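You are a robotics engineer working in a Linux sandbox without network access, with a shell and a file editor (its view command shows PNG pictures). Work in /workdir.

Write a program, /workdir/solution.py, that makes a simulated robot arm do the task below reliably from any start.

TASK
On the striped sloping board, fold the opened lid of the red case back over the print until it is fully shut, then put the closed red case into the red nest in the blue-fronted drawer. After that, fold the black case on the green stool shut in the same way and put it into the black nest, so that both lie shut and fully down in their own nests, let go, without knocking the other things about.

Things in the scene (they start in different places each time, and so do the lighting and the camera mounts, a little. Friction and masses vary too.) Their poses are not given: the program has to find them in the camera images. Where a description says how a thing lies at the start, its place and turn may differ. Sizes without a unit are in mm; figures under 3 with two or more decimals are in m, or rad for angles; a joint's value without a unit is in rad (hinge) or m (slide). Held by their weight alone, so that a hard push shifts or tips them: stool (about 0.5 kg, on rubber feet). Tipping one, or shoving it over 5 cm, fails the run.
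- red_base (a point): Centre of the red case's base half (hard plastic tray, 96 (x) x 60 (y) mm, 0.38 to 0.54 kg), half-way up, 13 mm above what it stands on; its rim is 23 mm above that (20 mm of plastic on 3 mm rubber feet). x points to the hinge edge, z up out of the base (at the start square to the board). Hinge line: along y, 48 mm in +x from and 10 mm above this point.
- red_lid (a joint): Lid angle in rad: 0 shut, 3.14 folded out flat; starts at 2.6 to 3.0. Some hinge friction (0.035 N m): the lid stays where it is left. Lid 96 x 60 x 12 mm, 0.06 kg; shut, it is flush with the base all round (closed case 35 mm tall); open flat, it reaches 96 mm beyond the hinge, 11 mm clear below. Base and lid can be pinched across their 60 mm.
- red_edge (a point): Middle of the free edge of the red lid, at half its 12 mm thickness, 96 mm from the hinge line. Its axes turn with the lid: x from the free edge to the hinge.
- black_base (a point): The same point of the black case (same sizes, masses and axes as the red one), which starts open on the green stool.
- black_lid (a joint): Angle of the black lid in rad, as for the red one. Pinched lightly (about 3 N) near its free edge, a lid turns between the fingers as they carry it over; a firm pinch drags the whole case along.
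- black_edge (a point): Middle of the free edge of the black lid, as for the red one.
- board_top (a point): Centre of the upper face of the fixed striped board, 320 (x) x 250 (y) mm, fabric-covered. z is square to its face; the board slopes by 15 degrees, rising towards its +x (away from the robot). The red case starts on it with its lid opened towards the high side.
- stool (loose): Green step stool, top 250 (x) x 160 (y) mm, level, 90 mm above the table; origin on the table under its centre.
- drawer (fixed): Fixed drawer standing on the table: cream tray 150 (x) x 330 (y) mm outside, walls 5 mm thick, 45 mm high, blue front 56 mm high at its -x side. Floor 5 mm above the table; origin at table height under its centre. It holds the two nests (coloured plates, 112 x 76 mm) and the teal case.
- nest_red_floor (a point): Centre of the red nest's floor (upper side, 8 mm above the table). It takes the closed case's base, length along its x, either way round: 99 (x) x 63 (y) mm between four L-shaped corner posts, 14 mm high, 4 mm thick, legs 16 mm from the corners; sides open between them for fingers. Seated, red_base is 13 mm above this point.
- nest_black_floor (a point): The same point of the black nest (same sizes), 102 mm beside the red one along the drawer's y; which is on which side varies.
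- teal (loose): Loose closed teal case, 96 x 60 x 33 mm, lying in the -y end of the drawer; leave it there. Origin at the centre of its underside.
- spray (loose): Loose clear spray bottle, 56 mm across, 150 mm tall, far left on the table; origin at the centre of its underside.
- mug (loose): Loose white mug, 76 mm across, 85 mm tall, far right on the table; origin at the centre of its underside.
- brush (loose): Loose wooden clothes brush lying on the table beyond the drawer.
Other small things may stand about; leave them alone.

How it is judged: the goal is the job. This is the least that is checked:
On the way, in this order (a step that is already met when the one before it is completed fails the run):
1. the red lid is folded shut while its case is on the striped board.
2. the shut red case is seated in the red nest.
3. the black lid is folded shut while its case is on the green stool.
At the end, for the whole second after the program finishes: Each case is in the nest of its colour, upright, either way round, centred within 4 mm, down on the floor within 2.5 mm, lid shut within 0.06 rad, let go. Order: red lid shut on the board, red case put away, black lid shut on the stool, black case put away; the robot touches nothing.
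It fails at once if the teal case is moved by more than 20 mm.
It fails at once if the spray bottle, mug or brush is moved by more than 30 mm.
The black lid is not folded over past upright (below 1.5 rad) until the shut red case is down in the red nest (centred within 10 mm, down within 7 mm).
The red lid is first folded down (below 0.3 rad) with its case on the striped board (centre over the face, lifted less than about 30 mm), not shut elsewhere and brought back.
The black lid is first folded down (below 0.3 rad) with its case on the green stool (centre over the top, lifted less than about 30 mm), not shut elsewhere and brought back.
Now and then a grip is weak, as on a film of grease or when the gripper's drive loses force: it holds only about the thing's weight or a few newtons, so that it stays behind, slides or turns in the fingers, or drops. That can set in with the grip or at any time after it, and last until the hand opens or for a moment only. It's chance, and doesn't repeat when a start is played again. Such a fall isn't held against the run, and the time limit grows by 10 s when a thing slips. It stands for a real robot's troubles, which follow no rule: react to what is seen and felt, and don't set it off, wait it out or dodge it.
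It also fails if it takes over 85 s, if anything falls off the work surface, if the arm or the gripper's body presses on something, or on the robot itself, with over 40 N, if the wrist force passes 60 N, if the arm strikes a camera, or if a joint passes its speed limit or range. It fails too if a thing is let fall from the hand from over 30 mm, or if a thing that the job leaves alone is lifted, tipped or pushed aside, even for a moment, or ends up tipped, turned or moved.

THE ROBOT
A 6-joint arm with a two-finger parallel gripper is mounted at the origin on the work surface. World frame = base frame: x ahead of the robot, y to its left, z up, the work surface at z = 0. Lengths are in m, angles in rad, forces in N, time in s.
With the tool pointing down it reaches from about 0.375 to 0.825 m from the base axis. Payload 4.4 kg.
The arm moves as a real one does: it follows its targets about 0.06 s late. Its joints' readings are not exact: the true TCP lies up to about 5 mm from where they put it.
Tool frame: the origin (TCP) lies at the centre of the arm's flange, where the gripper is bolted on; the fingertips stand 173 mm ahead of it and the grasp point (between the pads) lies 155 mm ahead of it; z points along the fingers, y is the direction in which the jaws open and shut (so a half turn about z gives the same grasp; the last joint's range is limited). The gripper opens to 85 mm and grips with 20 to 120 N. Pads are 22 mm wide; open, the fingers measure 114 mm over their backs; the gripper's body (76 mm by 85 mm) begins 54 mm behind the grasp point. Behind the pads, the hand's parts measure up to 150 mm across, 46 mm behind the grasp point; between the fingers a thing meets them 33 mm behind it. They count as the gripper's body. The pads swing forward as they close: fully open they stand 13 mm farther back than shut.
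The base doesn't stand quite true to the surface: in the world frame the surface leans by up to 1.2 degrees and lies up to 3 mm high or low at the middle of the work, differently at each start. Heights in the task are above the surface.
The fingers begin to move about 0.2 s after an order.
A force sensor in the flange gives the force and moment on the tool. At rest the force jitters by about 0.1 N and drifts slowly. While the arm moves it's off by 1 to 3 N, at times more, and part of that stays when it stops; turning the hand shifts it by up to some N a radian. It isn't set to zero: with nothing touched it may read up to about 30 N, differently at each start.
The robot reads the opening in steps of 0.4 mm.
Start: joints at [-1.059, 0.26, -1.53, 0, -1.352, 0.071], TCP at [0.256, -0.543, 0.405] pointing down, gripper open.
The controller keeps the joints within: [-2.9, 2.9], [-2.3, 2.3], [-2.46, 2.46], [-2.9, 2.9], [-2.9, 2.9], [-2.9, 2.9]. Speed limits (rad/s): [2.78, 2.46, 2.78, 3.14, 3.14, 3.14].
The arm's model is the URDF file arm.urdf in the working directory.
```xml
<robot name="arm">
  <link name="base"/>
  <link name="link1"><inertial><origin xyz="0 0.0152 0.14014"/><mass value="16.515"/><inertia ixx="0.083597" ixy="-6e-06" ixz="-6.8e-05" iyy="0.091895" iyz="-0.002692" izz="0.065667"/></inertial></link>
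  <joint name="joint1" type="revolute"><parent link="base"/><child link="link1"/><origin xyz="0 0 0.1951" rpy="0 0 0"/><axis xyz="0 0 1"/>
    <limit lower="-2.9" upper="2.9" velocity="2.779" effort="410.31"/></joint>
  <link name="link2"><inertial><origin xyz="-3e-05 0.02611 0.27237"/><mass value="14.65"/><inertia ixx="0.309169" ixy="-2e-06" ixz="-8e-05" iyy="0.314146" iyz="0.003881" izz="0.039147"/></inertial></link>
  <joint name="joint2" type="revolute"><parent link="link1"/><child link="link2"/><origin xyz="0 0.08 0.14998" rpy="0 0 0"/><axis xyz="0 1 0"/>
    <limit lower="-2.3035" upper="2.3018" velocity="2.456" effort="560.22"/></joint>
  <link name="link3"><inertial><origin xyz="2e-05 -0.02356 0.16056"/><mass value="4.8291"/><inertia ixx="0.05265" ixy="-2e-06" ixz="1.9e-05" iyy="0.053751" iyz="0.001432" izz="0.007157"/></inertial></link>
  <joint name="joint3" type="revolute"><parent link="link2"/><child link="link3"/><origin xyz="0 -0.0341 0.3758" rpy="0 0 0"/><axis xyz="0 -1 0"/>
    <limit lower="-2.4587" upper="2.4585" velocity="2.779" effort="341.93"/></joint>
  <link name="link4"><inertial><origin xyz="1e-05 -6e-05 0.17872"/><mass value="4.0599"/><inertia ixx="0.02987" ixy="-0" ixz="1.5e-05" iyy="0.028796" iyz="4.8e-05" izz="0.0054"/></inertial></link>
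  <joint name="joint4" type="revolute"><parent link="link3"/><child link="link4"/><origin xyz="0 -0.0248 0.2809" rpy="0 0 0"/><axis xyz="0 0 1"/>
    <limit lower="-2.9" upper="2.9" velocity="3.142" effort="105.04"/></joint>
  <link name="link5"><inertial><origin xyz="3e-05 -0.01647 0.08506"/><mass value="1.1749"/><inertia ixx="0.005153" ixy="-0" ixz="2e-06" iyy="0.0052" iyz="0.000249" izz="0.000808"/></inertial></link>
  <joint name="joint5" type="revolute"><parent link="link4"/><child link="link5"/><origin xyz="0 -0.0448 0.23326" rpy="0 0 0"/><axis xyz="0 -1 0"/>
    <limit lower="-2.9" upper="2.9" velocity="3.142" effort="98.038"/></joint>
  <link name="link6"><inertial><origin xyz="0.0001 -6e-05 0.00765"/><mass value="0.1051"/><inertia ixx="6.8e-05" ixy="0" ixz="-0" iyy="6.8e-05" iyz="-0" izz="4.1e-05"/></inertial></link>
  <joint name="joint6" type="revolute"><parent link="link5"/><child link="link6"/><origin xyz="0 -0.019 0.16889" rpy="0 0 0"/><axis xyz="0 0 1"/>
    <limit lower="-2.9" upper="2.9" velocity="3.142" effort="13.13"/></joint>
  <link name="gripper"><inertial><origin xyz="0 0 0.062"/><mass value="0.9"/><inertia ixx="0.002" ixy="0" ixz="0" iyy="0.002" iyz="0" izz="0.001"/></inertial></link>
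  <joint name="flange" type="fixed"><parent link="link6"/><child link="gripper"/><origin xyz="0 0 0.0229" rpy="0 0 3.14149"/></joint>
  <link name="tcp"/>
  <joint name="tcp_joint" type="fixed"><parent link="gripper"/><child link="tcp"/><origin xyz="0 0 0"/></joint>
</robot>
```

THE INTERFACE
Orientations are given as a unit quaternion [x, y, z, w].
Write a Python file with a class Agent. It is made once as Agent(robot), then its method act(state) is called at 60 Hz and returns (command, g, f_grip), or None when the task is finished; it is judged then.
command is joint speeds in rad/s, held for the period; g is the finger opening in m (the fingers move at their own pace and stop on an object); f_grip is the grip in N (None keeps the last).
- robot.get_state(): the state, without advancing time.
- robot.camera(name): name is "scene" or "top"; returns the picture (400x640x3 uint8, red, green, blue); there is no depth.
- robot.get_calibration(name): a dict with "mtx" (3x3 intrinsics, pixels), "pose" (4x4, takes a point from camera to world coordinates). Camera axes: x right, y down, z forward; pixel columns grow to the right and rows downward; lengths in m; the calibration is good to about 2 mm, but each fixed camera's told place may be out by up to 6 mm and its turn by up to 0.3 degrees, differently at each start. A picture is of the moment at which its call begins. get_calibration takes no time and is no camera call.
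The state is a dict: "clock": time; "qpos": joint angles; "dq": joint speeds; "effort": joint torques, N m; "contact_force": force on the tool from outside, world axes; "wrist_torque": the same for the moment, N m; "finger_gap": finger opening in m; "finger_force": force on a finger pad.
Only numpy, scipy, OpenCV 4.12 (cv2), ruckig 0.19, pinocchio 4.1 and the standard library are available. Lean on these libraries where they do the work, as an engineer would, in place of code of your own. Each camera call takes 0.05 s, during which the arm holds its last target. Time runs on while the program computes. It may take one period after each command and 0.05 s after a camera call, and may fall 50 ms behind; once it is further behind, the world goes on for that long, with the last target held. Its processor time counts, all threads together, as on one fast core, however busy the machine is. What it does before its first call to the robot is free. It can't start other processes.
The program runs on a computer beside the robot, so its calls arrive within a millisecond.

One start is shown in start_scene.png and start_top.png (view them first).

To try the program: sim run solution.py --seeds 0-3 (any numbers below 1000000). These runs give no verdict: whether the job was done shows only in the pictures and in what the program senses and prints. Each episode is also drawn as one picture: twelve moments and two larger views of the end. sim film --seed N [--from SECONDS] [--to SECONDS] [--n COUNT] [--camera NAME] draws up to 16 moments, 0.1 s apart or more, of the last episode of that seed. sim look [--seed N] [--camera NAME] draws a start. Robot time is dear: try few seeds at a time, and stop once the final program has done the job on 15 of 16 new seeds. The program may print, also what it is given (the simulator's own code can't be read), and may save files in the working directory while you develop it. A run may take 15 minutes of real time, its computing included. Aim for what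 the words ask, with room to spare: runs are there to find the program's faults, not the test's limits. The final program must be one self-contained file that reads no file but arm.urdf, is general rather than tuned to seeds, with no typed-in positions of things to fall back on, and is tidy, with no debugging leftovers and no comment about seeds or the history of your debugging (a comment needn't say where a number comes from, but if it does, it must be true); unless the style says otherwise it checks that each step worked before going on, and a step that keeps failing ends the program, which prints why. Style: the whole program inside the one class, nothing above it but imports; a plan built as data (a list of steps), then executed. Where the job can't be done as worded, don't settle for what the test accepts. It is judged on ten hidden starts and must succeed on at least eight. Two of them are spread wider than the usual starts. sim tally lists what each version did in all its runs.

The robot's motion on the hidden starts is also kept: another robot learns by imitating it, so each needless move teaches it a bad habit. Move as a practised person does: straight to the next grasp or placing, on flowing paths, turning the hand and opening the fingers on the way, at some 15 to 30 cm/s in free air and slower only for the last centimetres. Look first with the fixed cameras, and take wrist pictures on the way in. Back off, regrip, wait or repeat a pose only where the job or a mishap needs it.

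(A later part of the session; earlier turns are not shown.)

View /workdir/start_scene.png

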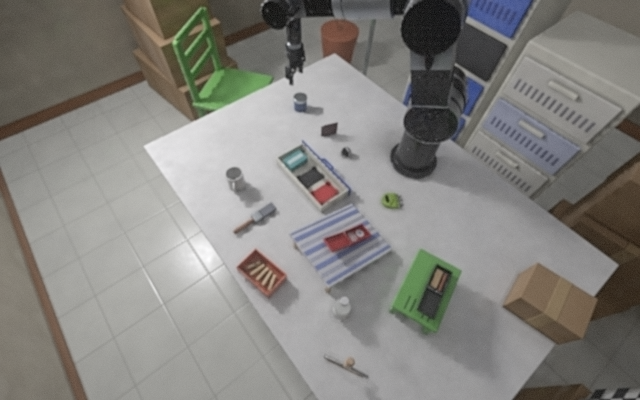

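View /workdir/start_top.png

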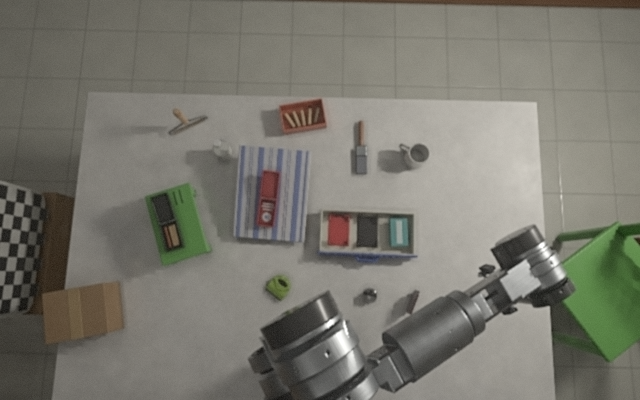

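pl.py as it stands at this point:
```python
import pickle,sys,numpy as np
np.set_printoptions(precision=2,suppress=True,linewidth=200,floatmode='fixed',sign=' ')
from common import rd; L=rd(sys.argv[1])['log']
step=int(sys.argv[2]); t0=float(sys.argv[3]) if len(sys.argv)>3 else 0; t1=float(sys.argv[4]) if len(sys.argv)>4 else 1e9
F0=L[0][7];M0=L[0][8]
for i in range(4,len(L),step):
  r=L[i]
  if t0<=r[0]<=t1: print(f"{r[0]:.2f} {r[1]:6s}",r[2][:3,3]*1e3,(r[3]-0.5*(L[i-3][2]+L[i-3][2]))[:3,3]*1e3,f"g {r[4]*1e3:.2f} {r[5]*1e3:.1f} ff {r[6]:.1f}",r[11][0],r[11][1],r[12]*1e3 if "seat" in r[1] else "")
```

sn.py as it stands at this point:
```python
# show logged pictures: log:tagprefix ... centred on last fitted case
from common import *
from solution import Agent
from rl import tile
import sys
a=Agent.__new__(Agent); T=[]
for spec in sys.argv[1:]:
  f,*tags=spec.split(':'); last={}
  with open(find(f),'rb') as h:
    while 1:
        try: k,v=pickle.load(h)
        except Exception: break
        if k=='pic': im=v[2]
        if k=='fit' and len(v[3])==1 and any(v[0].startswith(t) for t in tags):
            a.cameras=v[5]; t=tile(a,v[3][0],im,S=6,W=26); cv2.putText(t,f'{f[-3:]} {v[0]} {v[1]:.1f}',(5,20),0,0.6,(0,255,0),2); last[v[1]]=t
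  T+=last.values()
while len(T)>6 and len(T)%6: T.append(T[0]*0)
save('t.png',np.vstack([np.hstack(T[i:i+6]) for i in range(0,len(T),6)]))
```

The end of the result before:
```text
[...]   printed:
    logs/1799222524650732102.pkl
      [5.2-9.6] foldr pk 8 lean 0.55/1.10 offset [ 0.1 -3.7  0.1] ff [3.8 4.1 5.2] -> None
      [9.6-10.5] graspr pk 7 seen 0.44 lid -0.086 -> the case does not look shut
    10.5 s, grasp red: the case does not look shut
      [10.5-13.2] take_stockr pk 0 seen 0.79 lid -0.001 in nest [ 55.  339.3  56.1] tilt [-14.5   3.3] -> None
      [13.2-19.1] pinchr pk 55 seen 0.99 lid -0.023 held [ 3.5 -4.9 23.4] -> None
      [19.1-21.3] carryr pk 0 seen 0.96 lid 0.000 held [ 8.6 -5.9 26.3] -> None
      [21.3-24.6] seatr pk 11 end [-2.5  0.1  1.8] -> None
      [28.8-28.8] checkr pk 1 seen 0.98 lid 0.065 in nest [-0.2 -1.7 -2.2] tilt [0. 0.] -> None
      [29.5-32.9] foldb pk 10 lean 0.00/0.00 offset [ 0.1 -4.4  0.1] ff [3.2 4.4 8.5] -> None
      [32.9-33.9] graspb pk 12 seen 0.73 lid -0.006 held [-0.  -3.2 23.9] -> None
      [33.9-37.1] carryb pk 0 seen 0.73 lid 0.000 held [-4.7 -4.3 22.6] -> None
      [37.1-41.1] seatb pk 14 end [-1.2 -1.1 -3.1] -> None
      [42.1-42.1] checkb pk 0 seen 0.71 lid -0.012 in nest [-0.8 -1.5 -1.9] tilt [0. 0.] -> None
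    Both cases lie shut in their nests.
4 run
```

```bash
cd /workdir && python pl.py 732102 3 16.3 19.2; python pl.py 686433 3 22.8 24.2; python sn.py 732102:graspr:take:pinchr 771491:graspr:carryr
```

View /workdir/t.png

```text
16.33 graspr [ 524.62  102.74  120.85] [ 0.40  0.09  0.79] g 85.00 85.1 ff 0.0 [-0.07 -0.07  0.07] [-0.01  0.01  0.00] 
16.38 graspr [ 524.62  102.71  119.76] [ 0.41  0.09  0.78] g 85.00 85.1 ff 0.0 [-0.24 -0.10  0.27] [-0.00  0.01 -0.00] 
16.43 graspr [ 524.62  102.67  118.66] [ 0.41  0.12  0.80] g 85.00 85.1 ff 0.0 [-0.17  0.05  0.19] [-0.01  0.01  0.00] 
16.48 graspr [ 524.62  102.63  117.56] [ 0.43  0.12  0.84] g 85.00 85.1 ff 0.0 [-0.35  0.08  0.11] [-0.02  0.02 -0.00] 
16.53 graspr [ 524.63  102.59  116.46] [ 0.43  0.16  0.86] g 85.00 85.1 ff 0.0 [-0.31 -0.05  0.42] [-0.01  0.00 -0.01] 
16.58 graspr [ 524.63  102.55  115.36] [ 0.42  0.15  0.89] g 85.00 85.1 ff 0.0 [-0.33  0.01  0.06] [-0.00  0.01  0.01] 
16.63 graspr [ 524.63  102.51  114.26] [ 0.44  0.18  0.93] g 85.00 85.1 ff 0.0 [-0.40 -0.08  0.35] [-0.01  0.01  0.00] 
16.68 graspr [ 524.63  102.47  113.16] [ 0.43  0.19  0.93] g 85.00 85.1 ff 0.0 [-0.44 -0.16  0.37] [-0.01  0.01  0.00] 
16.73 graspr [ 524.63  102.43  112.06] [ 0.43  0.23  0.94] g 85.00 85.1 ff 0.0 [-0.58  0.09  0.60] [-0.02  0.01  0.00] 
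16.78 graspr [ 524.63  102.39  110.96] [ 0.41  0.23  0.90] g 85.00 85.1 ff 0.0 [-0.65  0.21  0.43] [-0.02  0.01 -0.00] 
16.83 graspr [ 524.64  102.35  109.86] [ 0.40  0.24  0.88] g 85.00 85.1 ff 0.0 [-0.39  0.23  0.21] [-0.02  0.01  0.01] 
16.88 graspr [ 524.64  102.32  108.76] [ 0.40  0.25  0.87] g 85.00 85.1 ff 0.0 [-0.48  0.12  0.35] [-0.02 -0.00 -0.00] 
16.93 graspr [ 524.64  102.28  107.66] [ 0.37  0.24  0.84] g 85.00 85.1 ff 0.0 [-0.15  0.09  0.21] [-0.01  0.02 -0.01] 
16.98 graspr [ 524.64  102.24  106.56] [ 0.36  0.26  0.83] g 85.00 85.1 ff 0.0 [-0.39 -0.34  0.19] [-0.02  0.02  0.00] 
17.03 graspr [ 524.64  102.20  105.46] [ 0.34  0.27  0.81] g 85.00 85.1 ff 0.0 [-0.43  0.18  0.16] [-0.01 -0.00  0.01] 
17.08 graspr [ 524.65  102.16  104.37] [ 0.35  0.30  0.82] g 85.00 85.1 ff 0.0 [-0.52  0.15 -0.02] [-0.01 -0.00 -0.01] 
17.13 graspr [ 524.65  102.12  103.27] [ 0.46  0.06  0.88] g 85.00 85.1 ff 0.0 [-0.49 -0.23  0.18] [ 0.00  0.01 -0.01] 
17.18 graspr [ 524.65  102.08  102.17] [ 0.52 -0.05  0.90] g 85.00 85.1 ff 0.0 [-0.68 -0.05  0.45] [-0.01  0.00  0.00] 
17.23 graspr [ 524.65  102.04  101.08] [ 0.51 -0.03  0.91] g 85.00 85.1 ff 0.0 [-0.40  0.18  0.30] [-0.01  0.01 -0.01] 
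17.28 graspr [ 524.65  102.01  100.26] [ 0.52 -0.01  0.92] g 85.00 85.1 ff 0.0 [-0.73  0.19  0.38] [-0.02 -0.01 -0.00] 
17.33 graspr [ 524.65  102.00   99.90] [ 0.47 -0.02  0.79] g 85.00 85.1 ff 0.0 [-0.43  0.03  0.08] [-0.01  0.01  0.00] 
17.38 pinchr [ 524.65  102.00   99.88] [ 0.42 -0.03  0.59] g 84.00 85.1 ff 0.0 [-0.35 -0.04  0.19] [-0.01  0.01 -0.01] 
17.43 pinchr [ 524.65  102.00   99.88] [ 0.42 -0.04  0.46] g 81.00 85.1 ff 0.0 [-0.39 -0.26  0.08] [-0.00  0.01  0.01] 
17.48 pinchr [ 524.65  102.00   99.88] [ 0.46 -0.03  0.47] g 78.00 85.1 ff 0.0 [-0.32 -0.24  0.04] [-0.00  0.03  0.00] 
17.53 pinchr [ 524.65  102.00   99.88] [ 0.46 -0.03  0.46] g 75.00 85.1 ff 0.0 [-0.06  0.12  0.05] [ 0.00 -0.01 -0.01] 
17.58 pinchr [ 524.65  102.00   99.88] [ 0.44 -0.04  0.45] g 72.00 85.1 ff 0.0 [ 0.04  0.27 -0.10] [ 0.01 -0.00 -0.01] 
17.63 pinchr [ 524.65  102.00   99.88] [ 0.49 -0.03  0.49] g 69.00 82.4 ff 0.0 [-0.02 -0.09 -0.18] [-0.00 -0.00  0.01] 
17.68 pinchr [ 524.65  102.00   99.88] [ 0.48 -0.03  0.48] g 66.00 79.3 ff 0.0 [-0.15  0.03 -0.10] [ 0.00 -0.01 -0.01] 
17.73 pinchr [ 524.65  102.00   99.88] [ 0.45 -0.03  0.45] g 63.00 76.6 ff 0.0 [-0.00  0.12 -0.16] [ 0.00 -0.02  0.01] 
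17.78 pinchr [ 524.65  102.00   99.88] [ 0.47 -0.04  0.48] g 60.00 73.5 ff 0.0 [ 0.00  0.09 -0.18] [-0.01 -0.01 -0.00] 
17.83 pinchr [ 524.65  102.00   99.88] [ 0.47 -0.03  0.48] g 59.90 70.4 ff 0.0 [-0.07  0.01 -0.07] [-0.01 -0.01 -0.00] 
17.88 pinchr [ 524.65  102.00   99.88] [ 0.47 -0.01  0.46] g 59.90 67.3 ff 0.0 [-0.19  0.10 -0.12] [ 0.01 -0.01  0.01] 
17.93 pinchr [ 524.65  102.00   99.88] [ 0.46 -0.02  0.45] g 59.90 64.6 ff 0.0 [-0.16 -0.02 -0.13] [ 0.00 -0.02  0.01] 
17.98 pinchr [ 524.68  101.42   99.90] [ 0.47 -0.07  0.47] g 59.90 61.5 ff 1.3 [-0.05 -1.67  0.12] [-0.24 -0.02 -0.01] 
18.03 pinchr [ 524.69  101.24   99.89] [ 0.47  0.34  0.44] g 59.90 60.0 ff 5.8 [-2.40  3.09  0.94] [ 0.54  0.39 -0.03] 
18.08 pinchr [ 524.69  101.22   99.55] [ 0.55  0.19  0.46] g 59.90 60.0 ff 6.2 [-2.47  3.71  1.39] [ 0.69  0.41 -0.01] 
18.13 pinchr [ 524.69  101.19   98.67] [ 0.53  0.16  0.79] g 59.90 60.0 ff 6.4 [-2.25  2.93  1.21] [ 0.54  0.34 -0.09] 
18.18 pinchr [ 524.69  101.15   97.44] [ 0.62  0.23  1.42] g 59.90 60.0 ff 6.5 [-5.20  1.16  2.03] [ 0.17  0.86 -0.11] 
18.23 pinchr [ 524.69  101.10   96.19] [ 0.66  0.26  1.72] g 59.90 60.0 ff 7.0 [-2.57 -1.21  3.82] [-0.40  0.38 -0.17] 
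18.28 pinchr [ 524.70  101.06   94.94] [ 0.77  0.33  1.75] g 59.90 60.0 ff 8.1 [-1.14 -2.35 14.13] [-0.65  0.17 -0.19] 
18.33 pinchr [ 524.70  101.02   93.69] [ 0.92  0.30  1.79] g 59.90 60.0 ff 8.3 [-1.37 -0.96 13.46] [-0.28  0.17 -0.18] 
18.38 pinchr [ 524.70  100.97   92.44] [ 1.16  0.29  1.89] g 59.90 60.0 ff 8.6 [-1.49  1.73 13.98] [ 0.24  0.25 -0.18] 
18.43 pinchr [ 524.70  100.93   91.19] [ 1.34  0.29  1.97] g 59.90 60.0 ff 9.0 [-1.35  1.58 14.90] [ 0.18  0.20 -0.19] 
18.48 pinchr [ 524.70  100.88   89.95] [ 1.47  0.33  2.04] g 59.90 60.0 ff 9.5 [-1.07  0.25 15.37] [-0.04  0.07 -0.19] 
18.53 pinchr [ 524.71  100.84   88.70] [ 1.55  0.35  2.10] g 59.90 60.0 ff 10.0 [-0.50 -0.59 16.22] [-0.14  0.03 -0.18] 
18.58 pinchr [ 524.71  100.80   87.45] [ 1.63  0.36  2.16] g 59.90 60.0 ff 10.4 [-0.57 -0.47 16.96] [-0.19 -0.01 -0.20] 
18.63 pinchr [ 524.71  100.76   86.44] [ 1.69  0.37  2.23] g 59.90 60.0 ff 10.9 [-0.35 -0.72 17.61] [-0.24 -0.04 -0.22] 
18.68 pinchr [ 524.71  100.74   85.97] [ 1.71  0.36  2.16] g 59.90 60.0 ff 11.3 [ 0.01 -0.97 18.40] [-0.25 -0.07 -0.21] 
18.73 pinchr [ 524.71  100.74   85.92] [ 1.72  0.36  1.99] g 45.00 60.0 ff 11.4 [ 0.07 -0.83 18.63] [-0.21 -0.08 -0.20] 
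18.78 pinchr [ 524.71  100.74   85.92] [ 1.74  0.37  1.87] g 45.00 60.0 ff 11.4 [-0.53 -0.86 19.20] [-0.22  0.01 -0.20] 
18.83 pinchr [ 524.71  100.74   85.92] [ 1.73  0.35  1.86] g 45.00 60.0 ff 11.4 [-0.59 -0.85 20.02] [-0.23  0.05 -0.21] 
18.88 pinchr [ 524.71  100.74   85.92] [ 1.73  0.35  1.86] g 45.00 60.0 ff 11.4 [-0.58 -0.83 19.89] [-0.22  0.06 -0.20] 
18.93 pinchr [ 524.71  100.74   85.92] [ 1.75  0.36  1.88] g 45.00 60.0 ff 11.4 [-0.68 -0.92 20.02] [-0.24  0.06 -0.21] 
18.98 pinchr [ 524.71  100.74   85.92] [ 1.80  0.37  2.02] g 45.00 59.2 ff 63.7 [-10.51  -0.86  54.38] [-0.38  1.74 -0.42] 
19.03 pinchr [ 524.71  100.74   85.92] [ 1.81  0.36  2.01] g 45.00 59.2 ff 63.5 [-10.64  -0.81  54.16] [-0.37  1.78 -0.41] 
19.08 carryr [ 524.71  100.74   85.92] [ 1.79  0.37  2.00] g 45.00 59.2 ff 63.5 [ 0.00  0.00  0.00] [ 0.00  0.00  0.00] 
22.83 foldb  [ 503.68  353.05  140.78] [ 0.40  0.48  1.03] g 59.90 60.0 ff 3.8 [ 4.43  0.48  4.65] [ 0.04 -0.53  0.06] 
22.88 foldb  [ 504.39  353.47  138.48] [ 0.50  0.56  0.98] g 59.90 60.0 ff 3.8 [ 4.36  0.79  4.66] [ 0.04 -0.54  0.05] 
22.93 foldb  [ 504.94  353.80  136.51] [ 0.59  0.71  1.04] g 59.90 60.0 ff 4.2 [ 3.37  0.67  3.96] [ 0.16 -0.33  0.04] 
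22.98 foldb  [ 505.38  354.06  134.81] [ 0.62  0.78  1.18] g 59.90 60.0 ff 4.5 [ 2.41  0.86  3.69] [ 0.27 -0.22  0.01] 
23.03 foldb  [ 505.75  354.28  133.47] [ 0.66  0.71  1.54] g 59.90 60.0 ff 8.6 [ 5.66 -4.77 12.86] [-0.88 -0.67  0.06] 
23.08 foldb  [ 506.08  354.47  132.32] [ 0.64  0.52  1.92] g 59.90 60.0 ff 9.7 [ 4.26 -7.03 15.00] [-1.30 -0.51  0.01] 
23.13 foldb  [ 506.38  354.65  131.10] [ 0.74  0.42  2.35] g 59.90 60.0 ff 11.9 [ 1.57 -8.48 18.10] [-1.65 -0.10 -0.06] 
23.18 foldb  [ 506.66  354.82  129.71] [ 0.93  0.58  2.57] g 59.90 60.0 ff 7.7 [ 3.41 -2.23  4.10] [-0.45 -0.49  0.09] 
23.23 foldb  [ 506.91  354.97  128.24] [ 1.14  0.68  2.64] g 59.90 60.0 ff 9.2 [ 5.02 -5.80 13.05] [-1.08 -0.71  0.03] 
23.28 foldb  [ 507.14  355.11  126.81] [ 1.43  0.86  2.62] g 59.90 60.0 ff 10.9 [ 8.59 -4.80 17.72] [-0.97 -1.29  0.05] 
23.33 foldb  [ 507.35  355.23  125.30] [ 1.68  0.99  2.62] g 59.90 60.0 ff 12.4 [10.76 -4.12 22.09] [-0.90 -1.63  0.03] 
23.38 foldb  [ 507.54  355.34  123.71] [ 1.93  1.13  2.82] g 59.90 60.0 ff 13.8 [11.31 -2.81 25.82] [-0.77 -1.77  0.05] 
23.43 foldb  [ 507.70  355.44  122.05] [ 2.17  1.28  3.13] g 59.90 60.0 ff 15.0 [12.83 -3.43 27.48] [-0.98 -2.00  0.06] 
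23.48 foldb  [ 507.84  355.52  120.31] [ 2.48  1.43  3.55] g 59.90 60.0 ff 16.3 [13.36 -3.95 29.81] [-1.10 -2.12  0.05] 
23.53 graspb [ 507.84  355.52  120.31] [ 2.78  1.63  4.05] g 69.00 60.0 ff 17.4 [13.67 -3.64 32.57] [-1.11 -2.15  0.01] 
23.58 graspb [ 507.84  355.52  120.31] [ 2.93  1.72  3.57] g 69.00 60.0 ff 17.5 [13.16 -2.24 32.38] [-0.78 -1.98  0.02] 
23.73 graspb [ 507.84  355.52  120.31] [ 2.58  1.64  3.16] g 69.00 63.5 ff 0.0 [ 0.00  0.00  0.00] [ 0.00  0.00  0.00] 
23.78 graspb [ 507.68  355.42  120.26] [ 2.30  1.37  2.71] g 69.00 68.5 ff 0.0 [ 0.00  0.00  0.00] [ 0.00  0.00  0.00] 
23.83 graspb [ 506.80  354.90  119.96] [ 1.93  1.06  2.13] g 69.00 68.9 ff 0.0 [ 0.00  0.00  0.00] [ 0.00  0.00  0.00] 
23.88 graspb [ 504.63  353.61  119.25] [ 1.49  0.53  1.15] g 69.00 68.9 ff 0.0 [ 0.00  0.00  0.00] [ 0.00  0.00  0.00] 
23.93 graspb [ 501.01  351.46  118.05] [ 0.97 -0.21  0.04] g 69.00 68.9 ff 0.0 [ 0.00  0.00  0.00] [ 0.00  0.00  0.00] 
23.98 graspb [ 496.04  348.50  116.41] [ 0.99 -0.11 -0.79] g 69.00 68.9 ff 0.0 [ 0.00  0.00  0.00] [ 0.00  0.00  0.00] 
24.03 graspb [ 490.57  345.25  114.60] [ 1.01  0.22 -1.15] g 69.00 68.9 ff 0.0 [ 0.00  0.00  0.00] [ 0.00  0.00  0.00] 
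24.08 graspb [ 485.82  342.43  113.03] [ 0.84  0.42 -1.11] g 69.00 68.9 ff 0.0 [ 0.00  0.00  0.00] [ 0.00  0.00  0.00] 
24.13 graspb [ 482.48  340.44  111.92] [ 0.49  0.50 -0.77] g 45.00 68.9 ff 0.0 [ 0.00  0.00  0.00] [ 0.00  0.00  0.00] 
24.18 graspb [ 480.58  339.31  111.29] [ 0.13  0.68 -0.12] g 45.00 68.9 ff 0.0 [ 0.00  0.00  0.00] [ 0.00  0.00  0.00]
```

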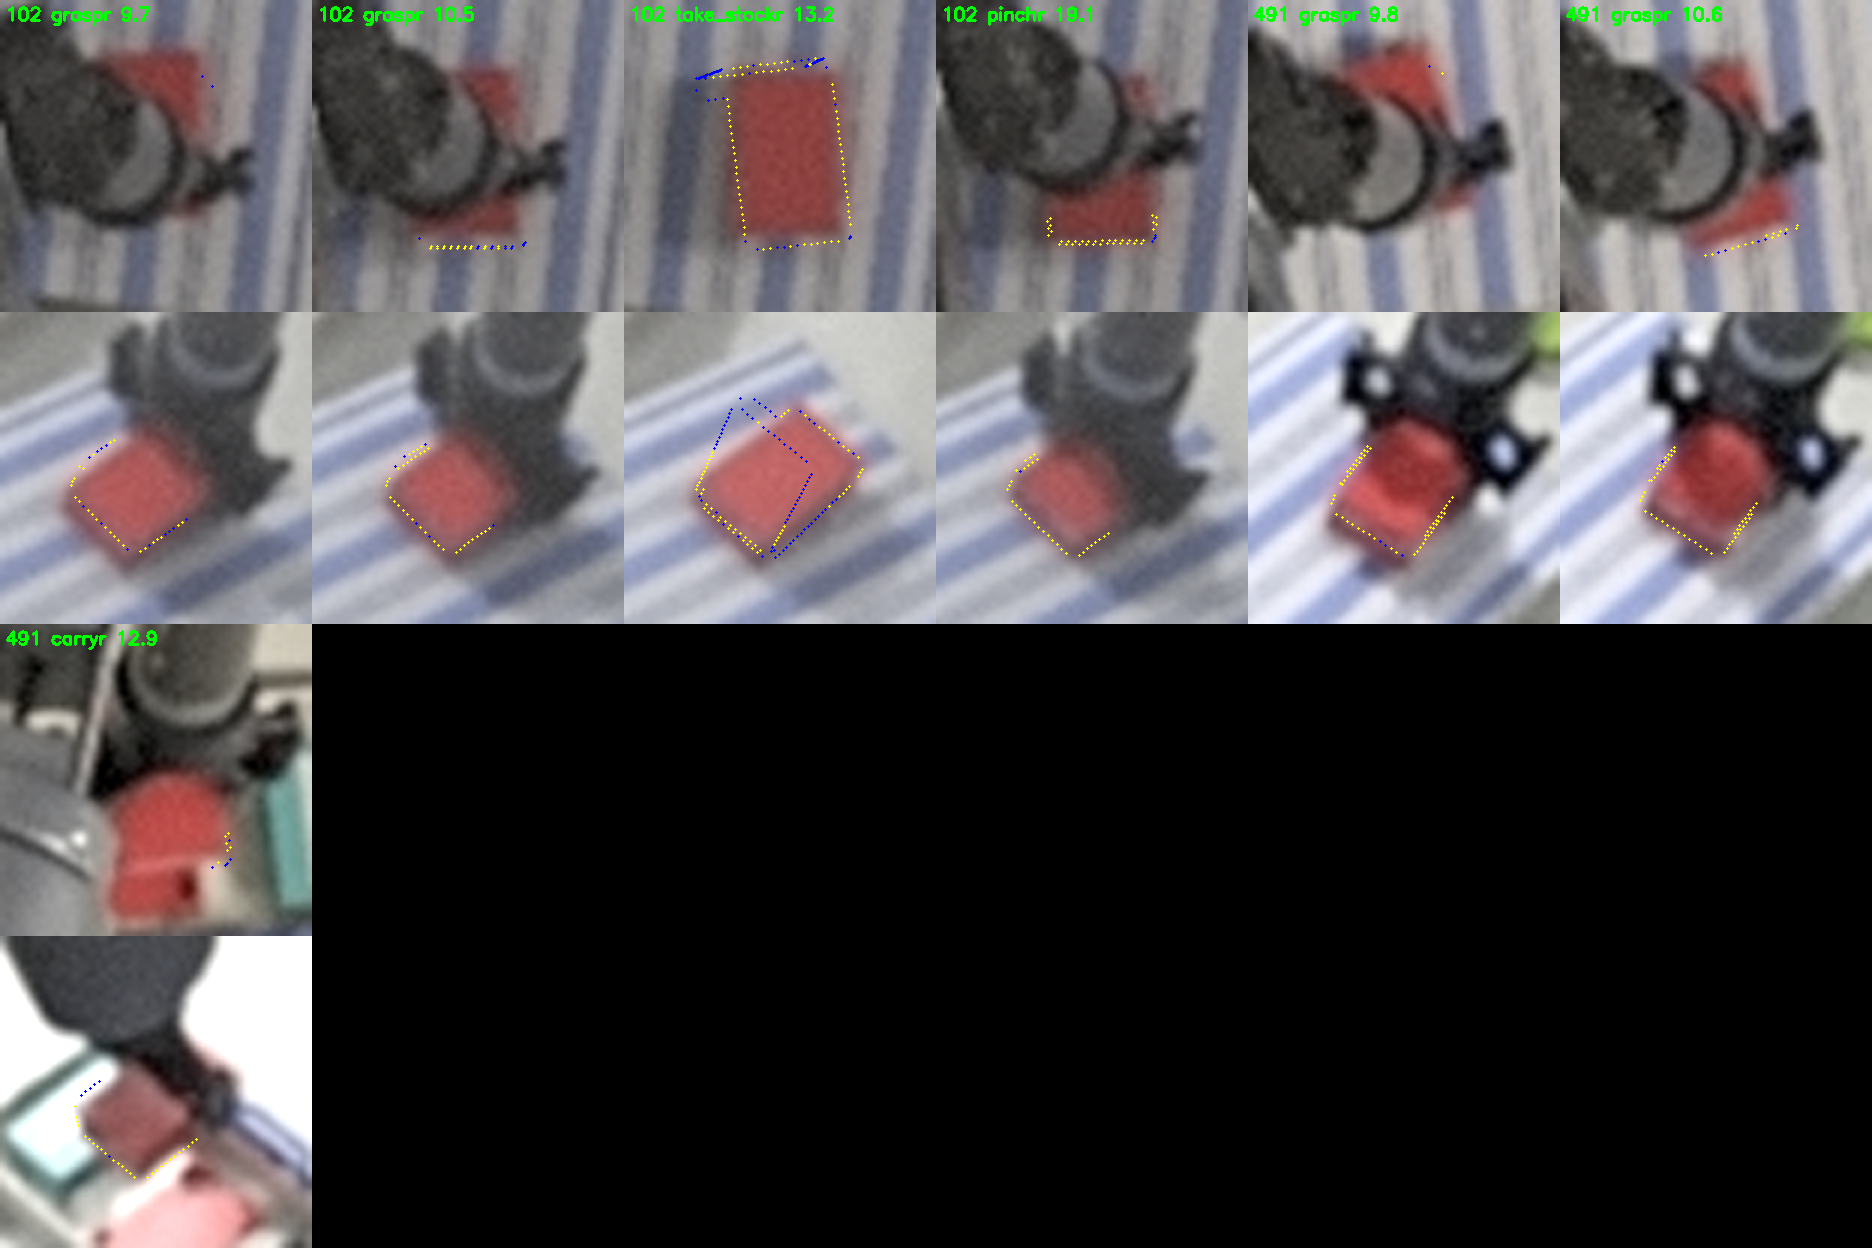

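```bash
cd /workdir && ls -t *.png */*.png | head; sim film --help | head -20
```

```text
t.png
pics/film_52_10.png
pics/film_52_9.png
pics/film_52_8.png
pics/film_52_7.png
pics/film_48_8.png
pics/film_48_7.png
pics/film_48_6.png
pics/film_48_5.png
pics/film_48_4.png
usage: sim film [-h] [--seed SEED] [--from START] [--to STOP] [--n N]
                [--camera CAMERA]

options:
  -h, --help       show this help message and exit
  --seed SEED
  --from START
  --to STOP
  --n N
  --camera CAMERA
```

View /workdir/pics/film_52_7.png

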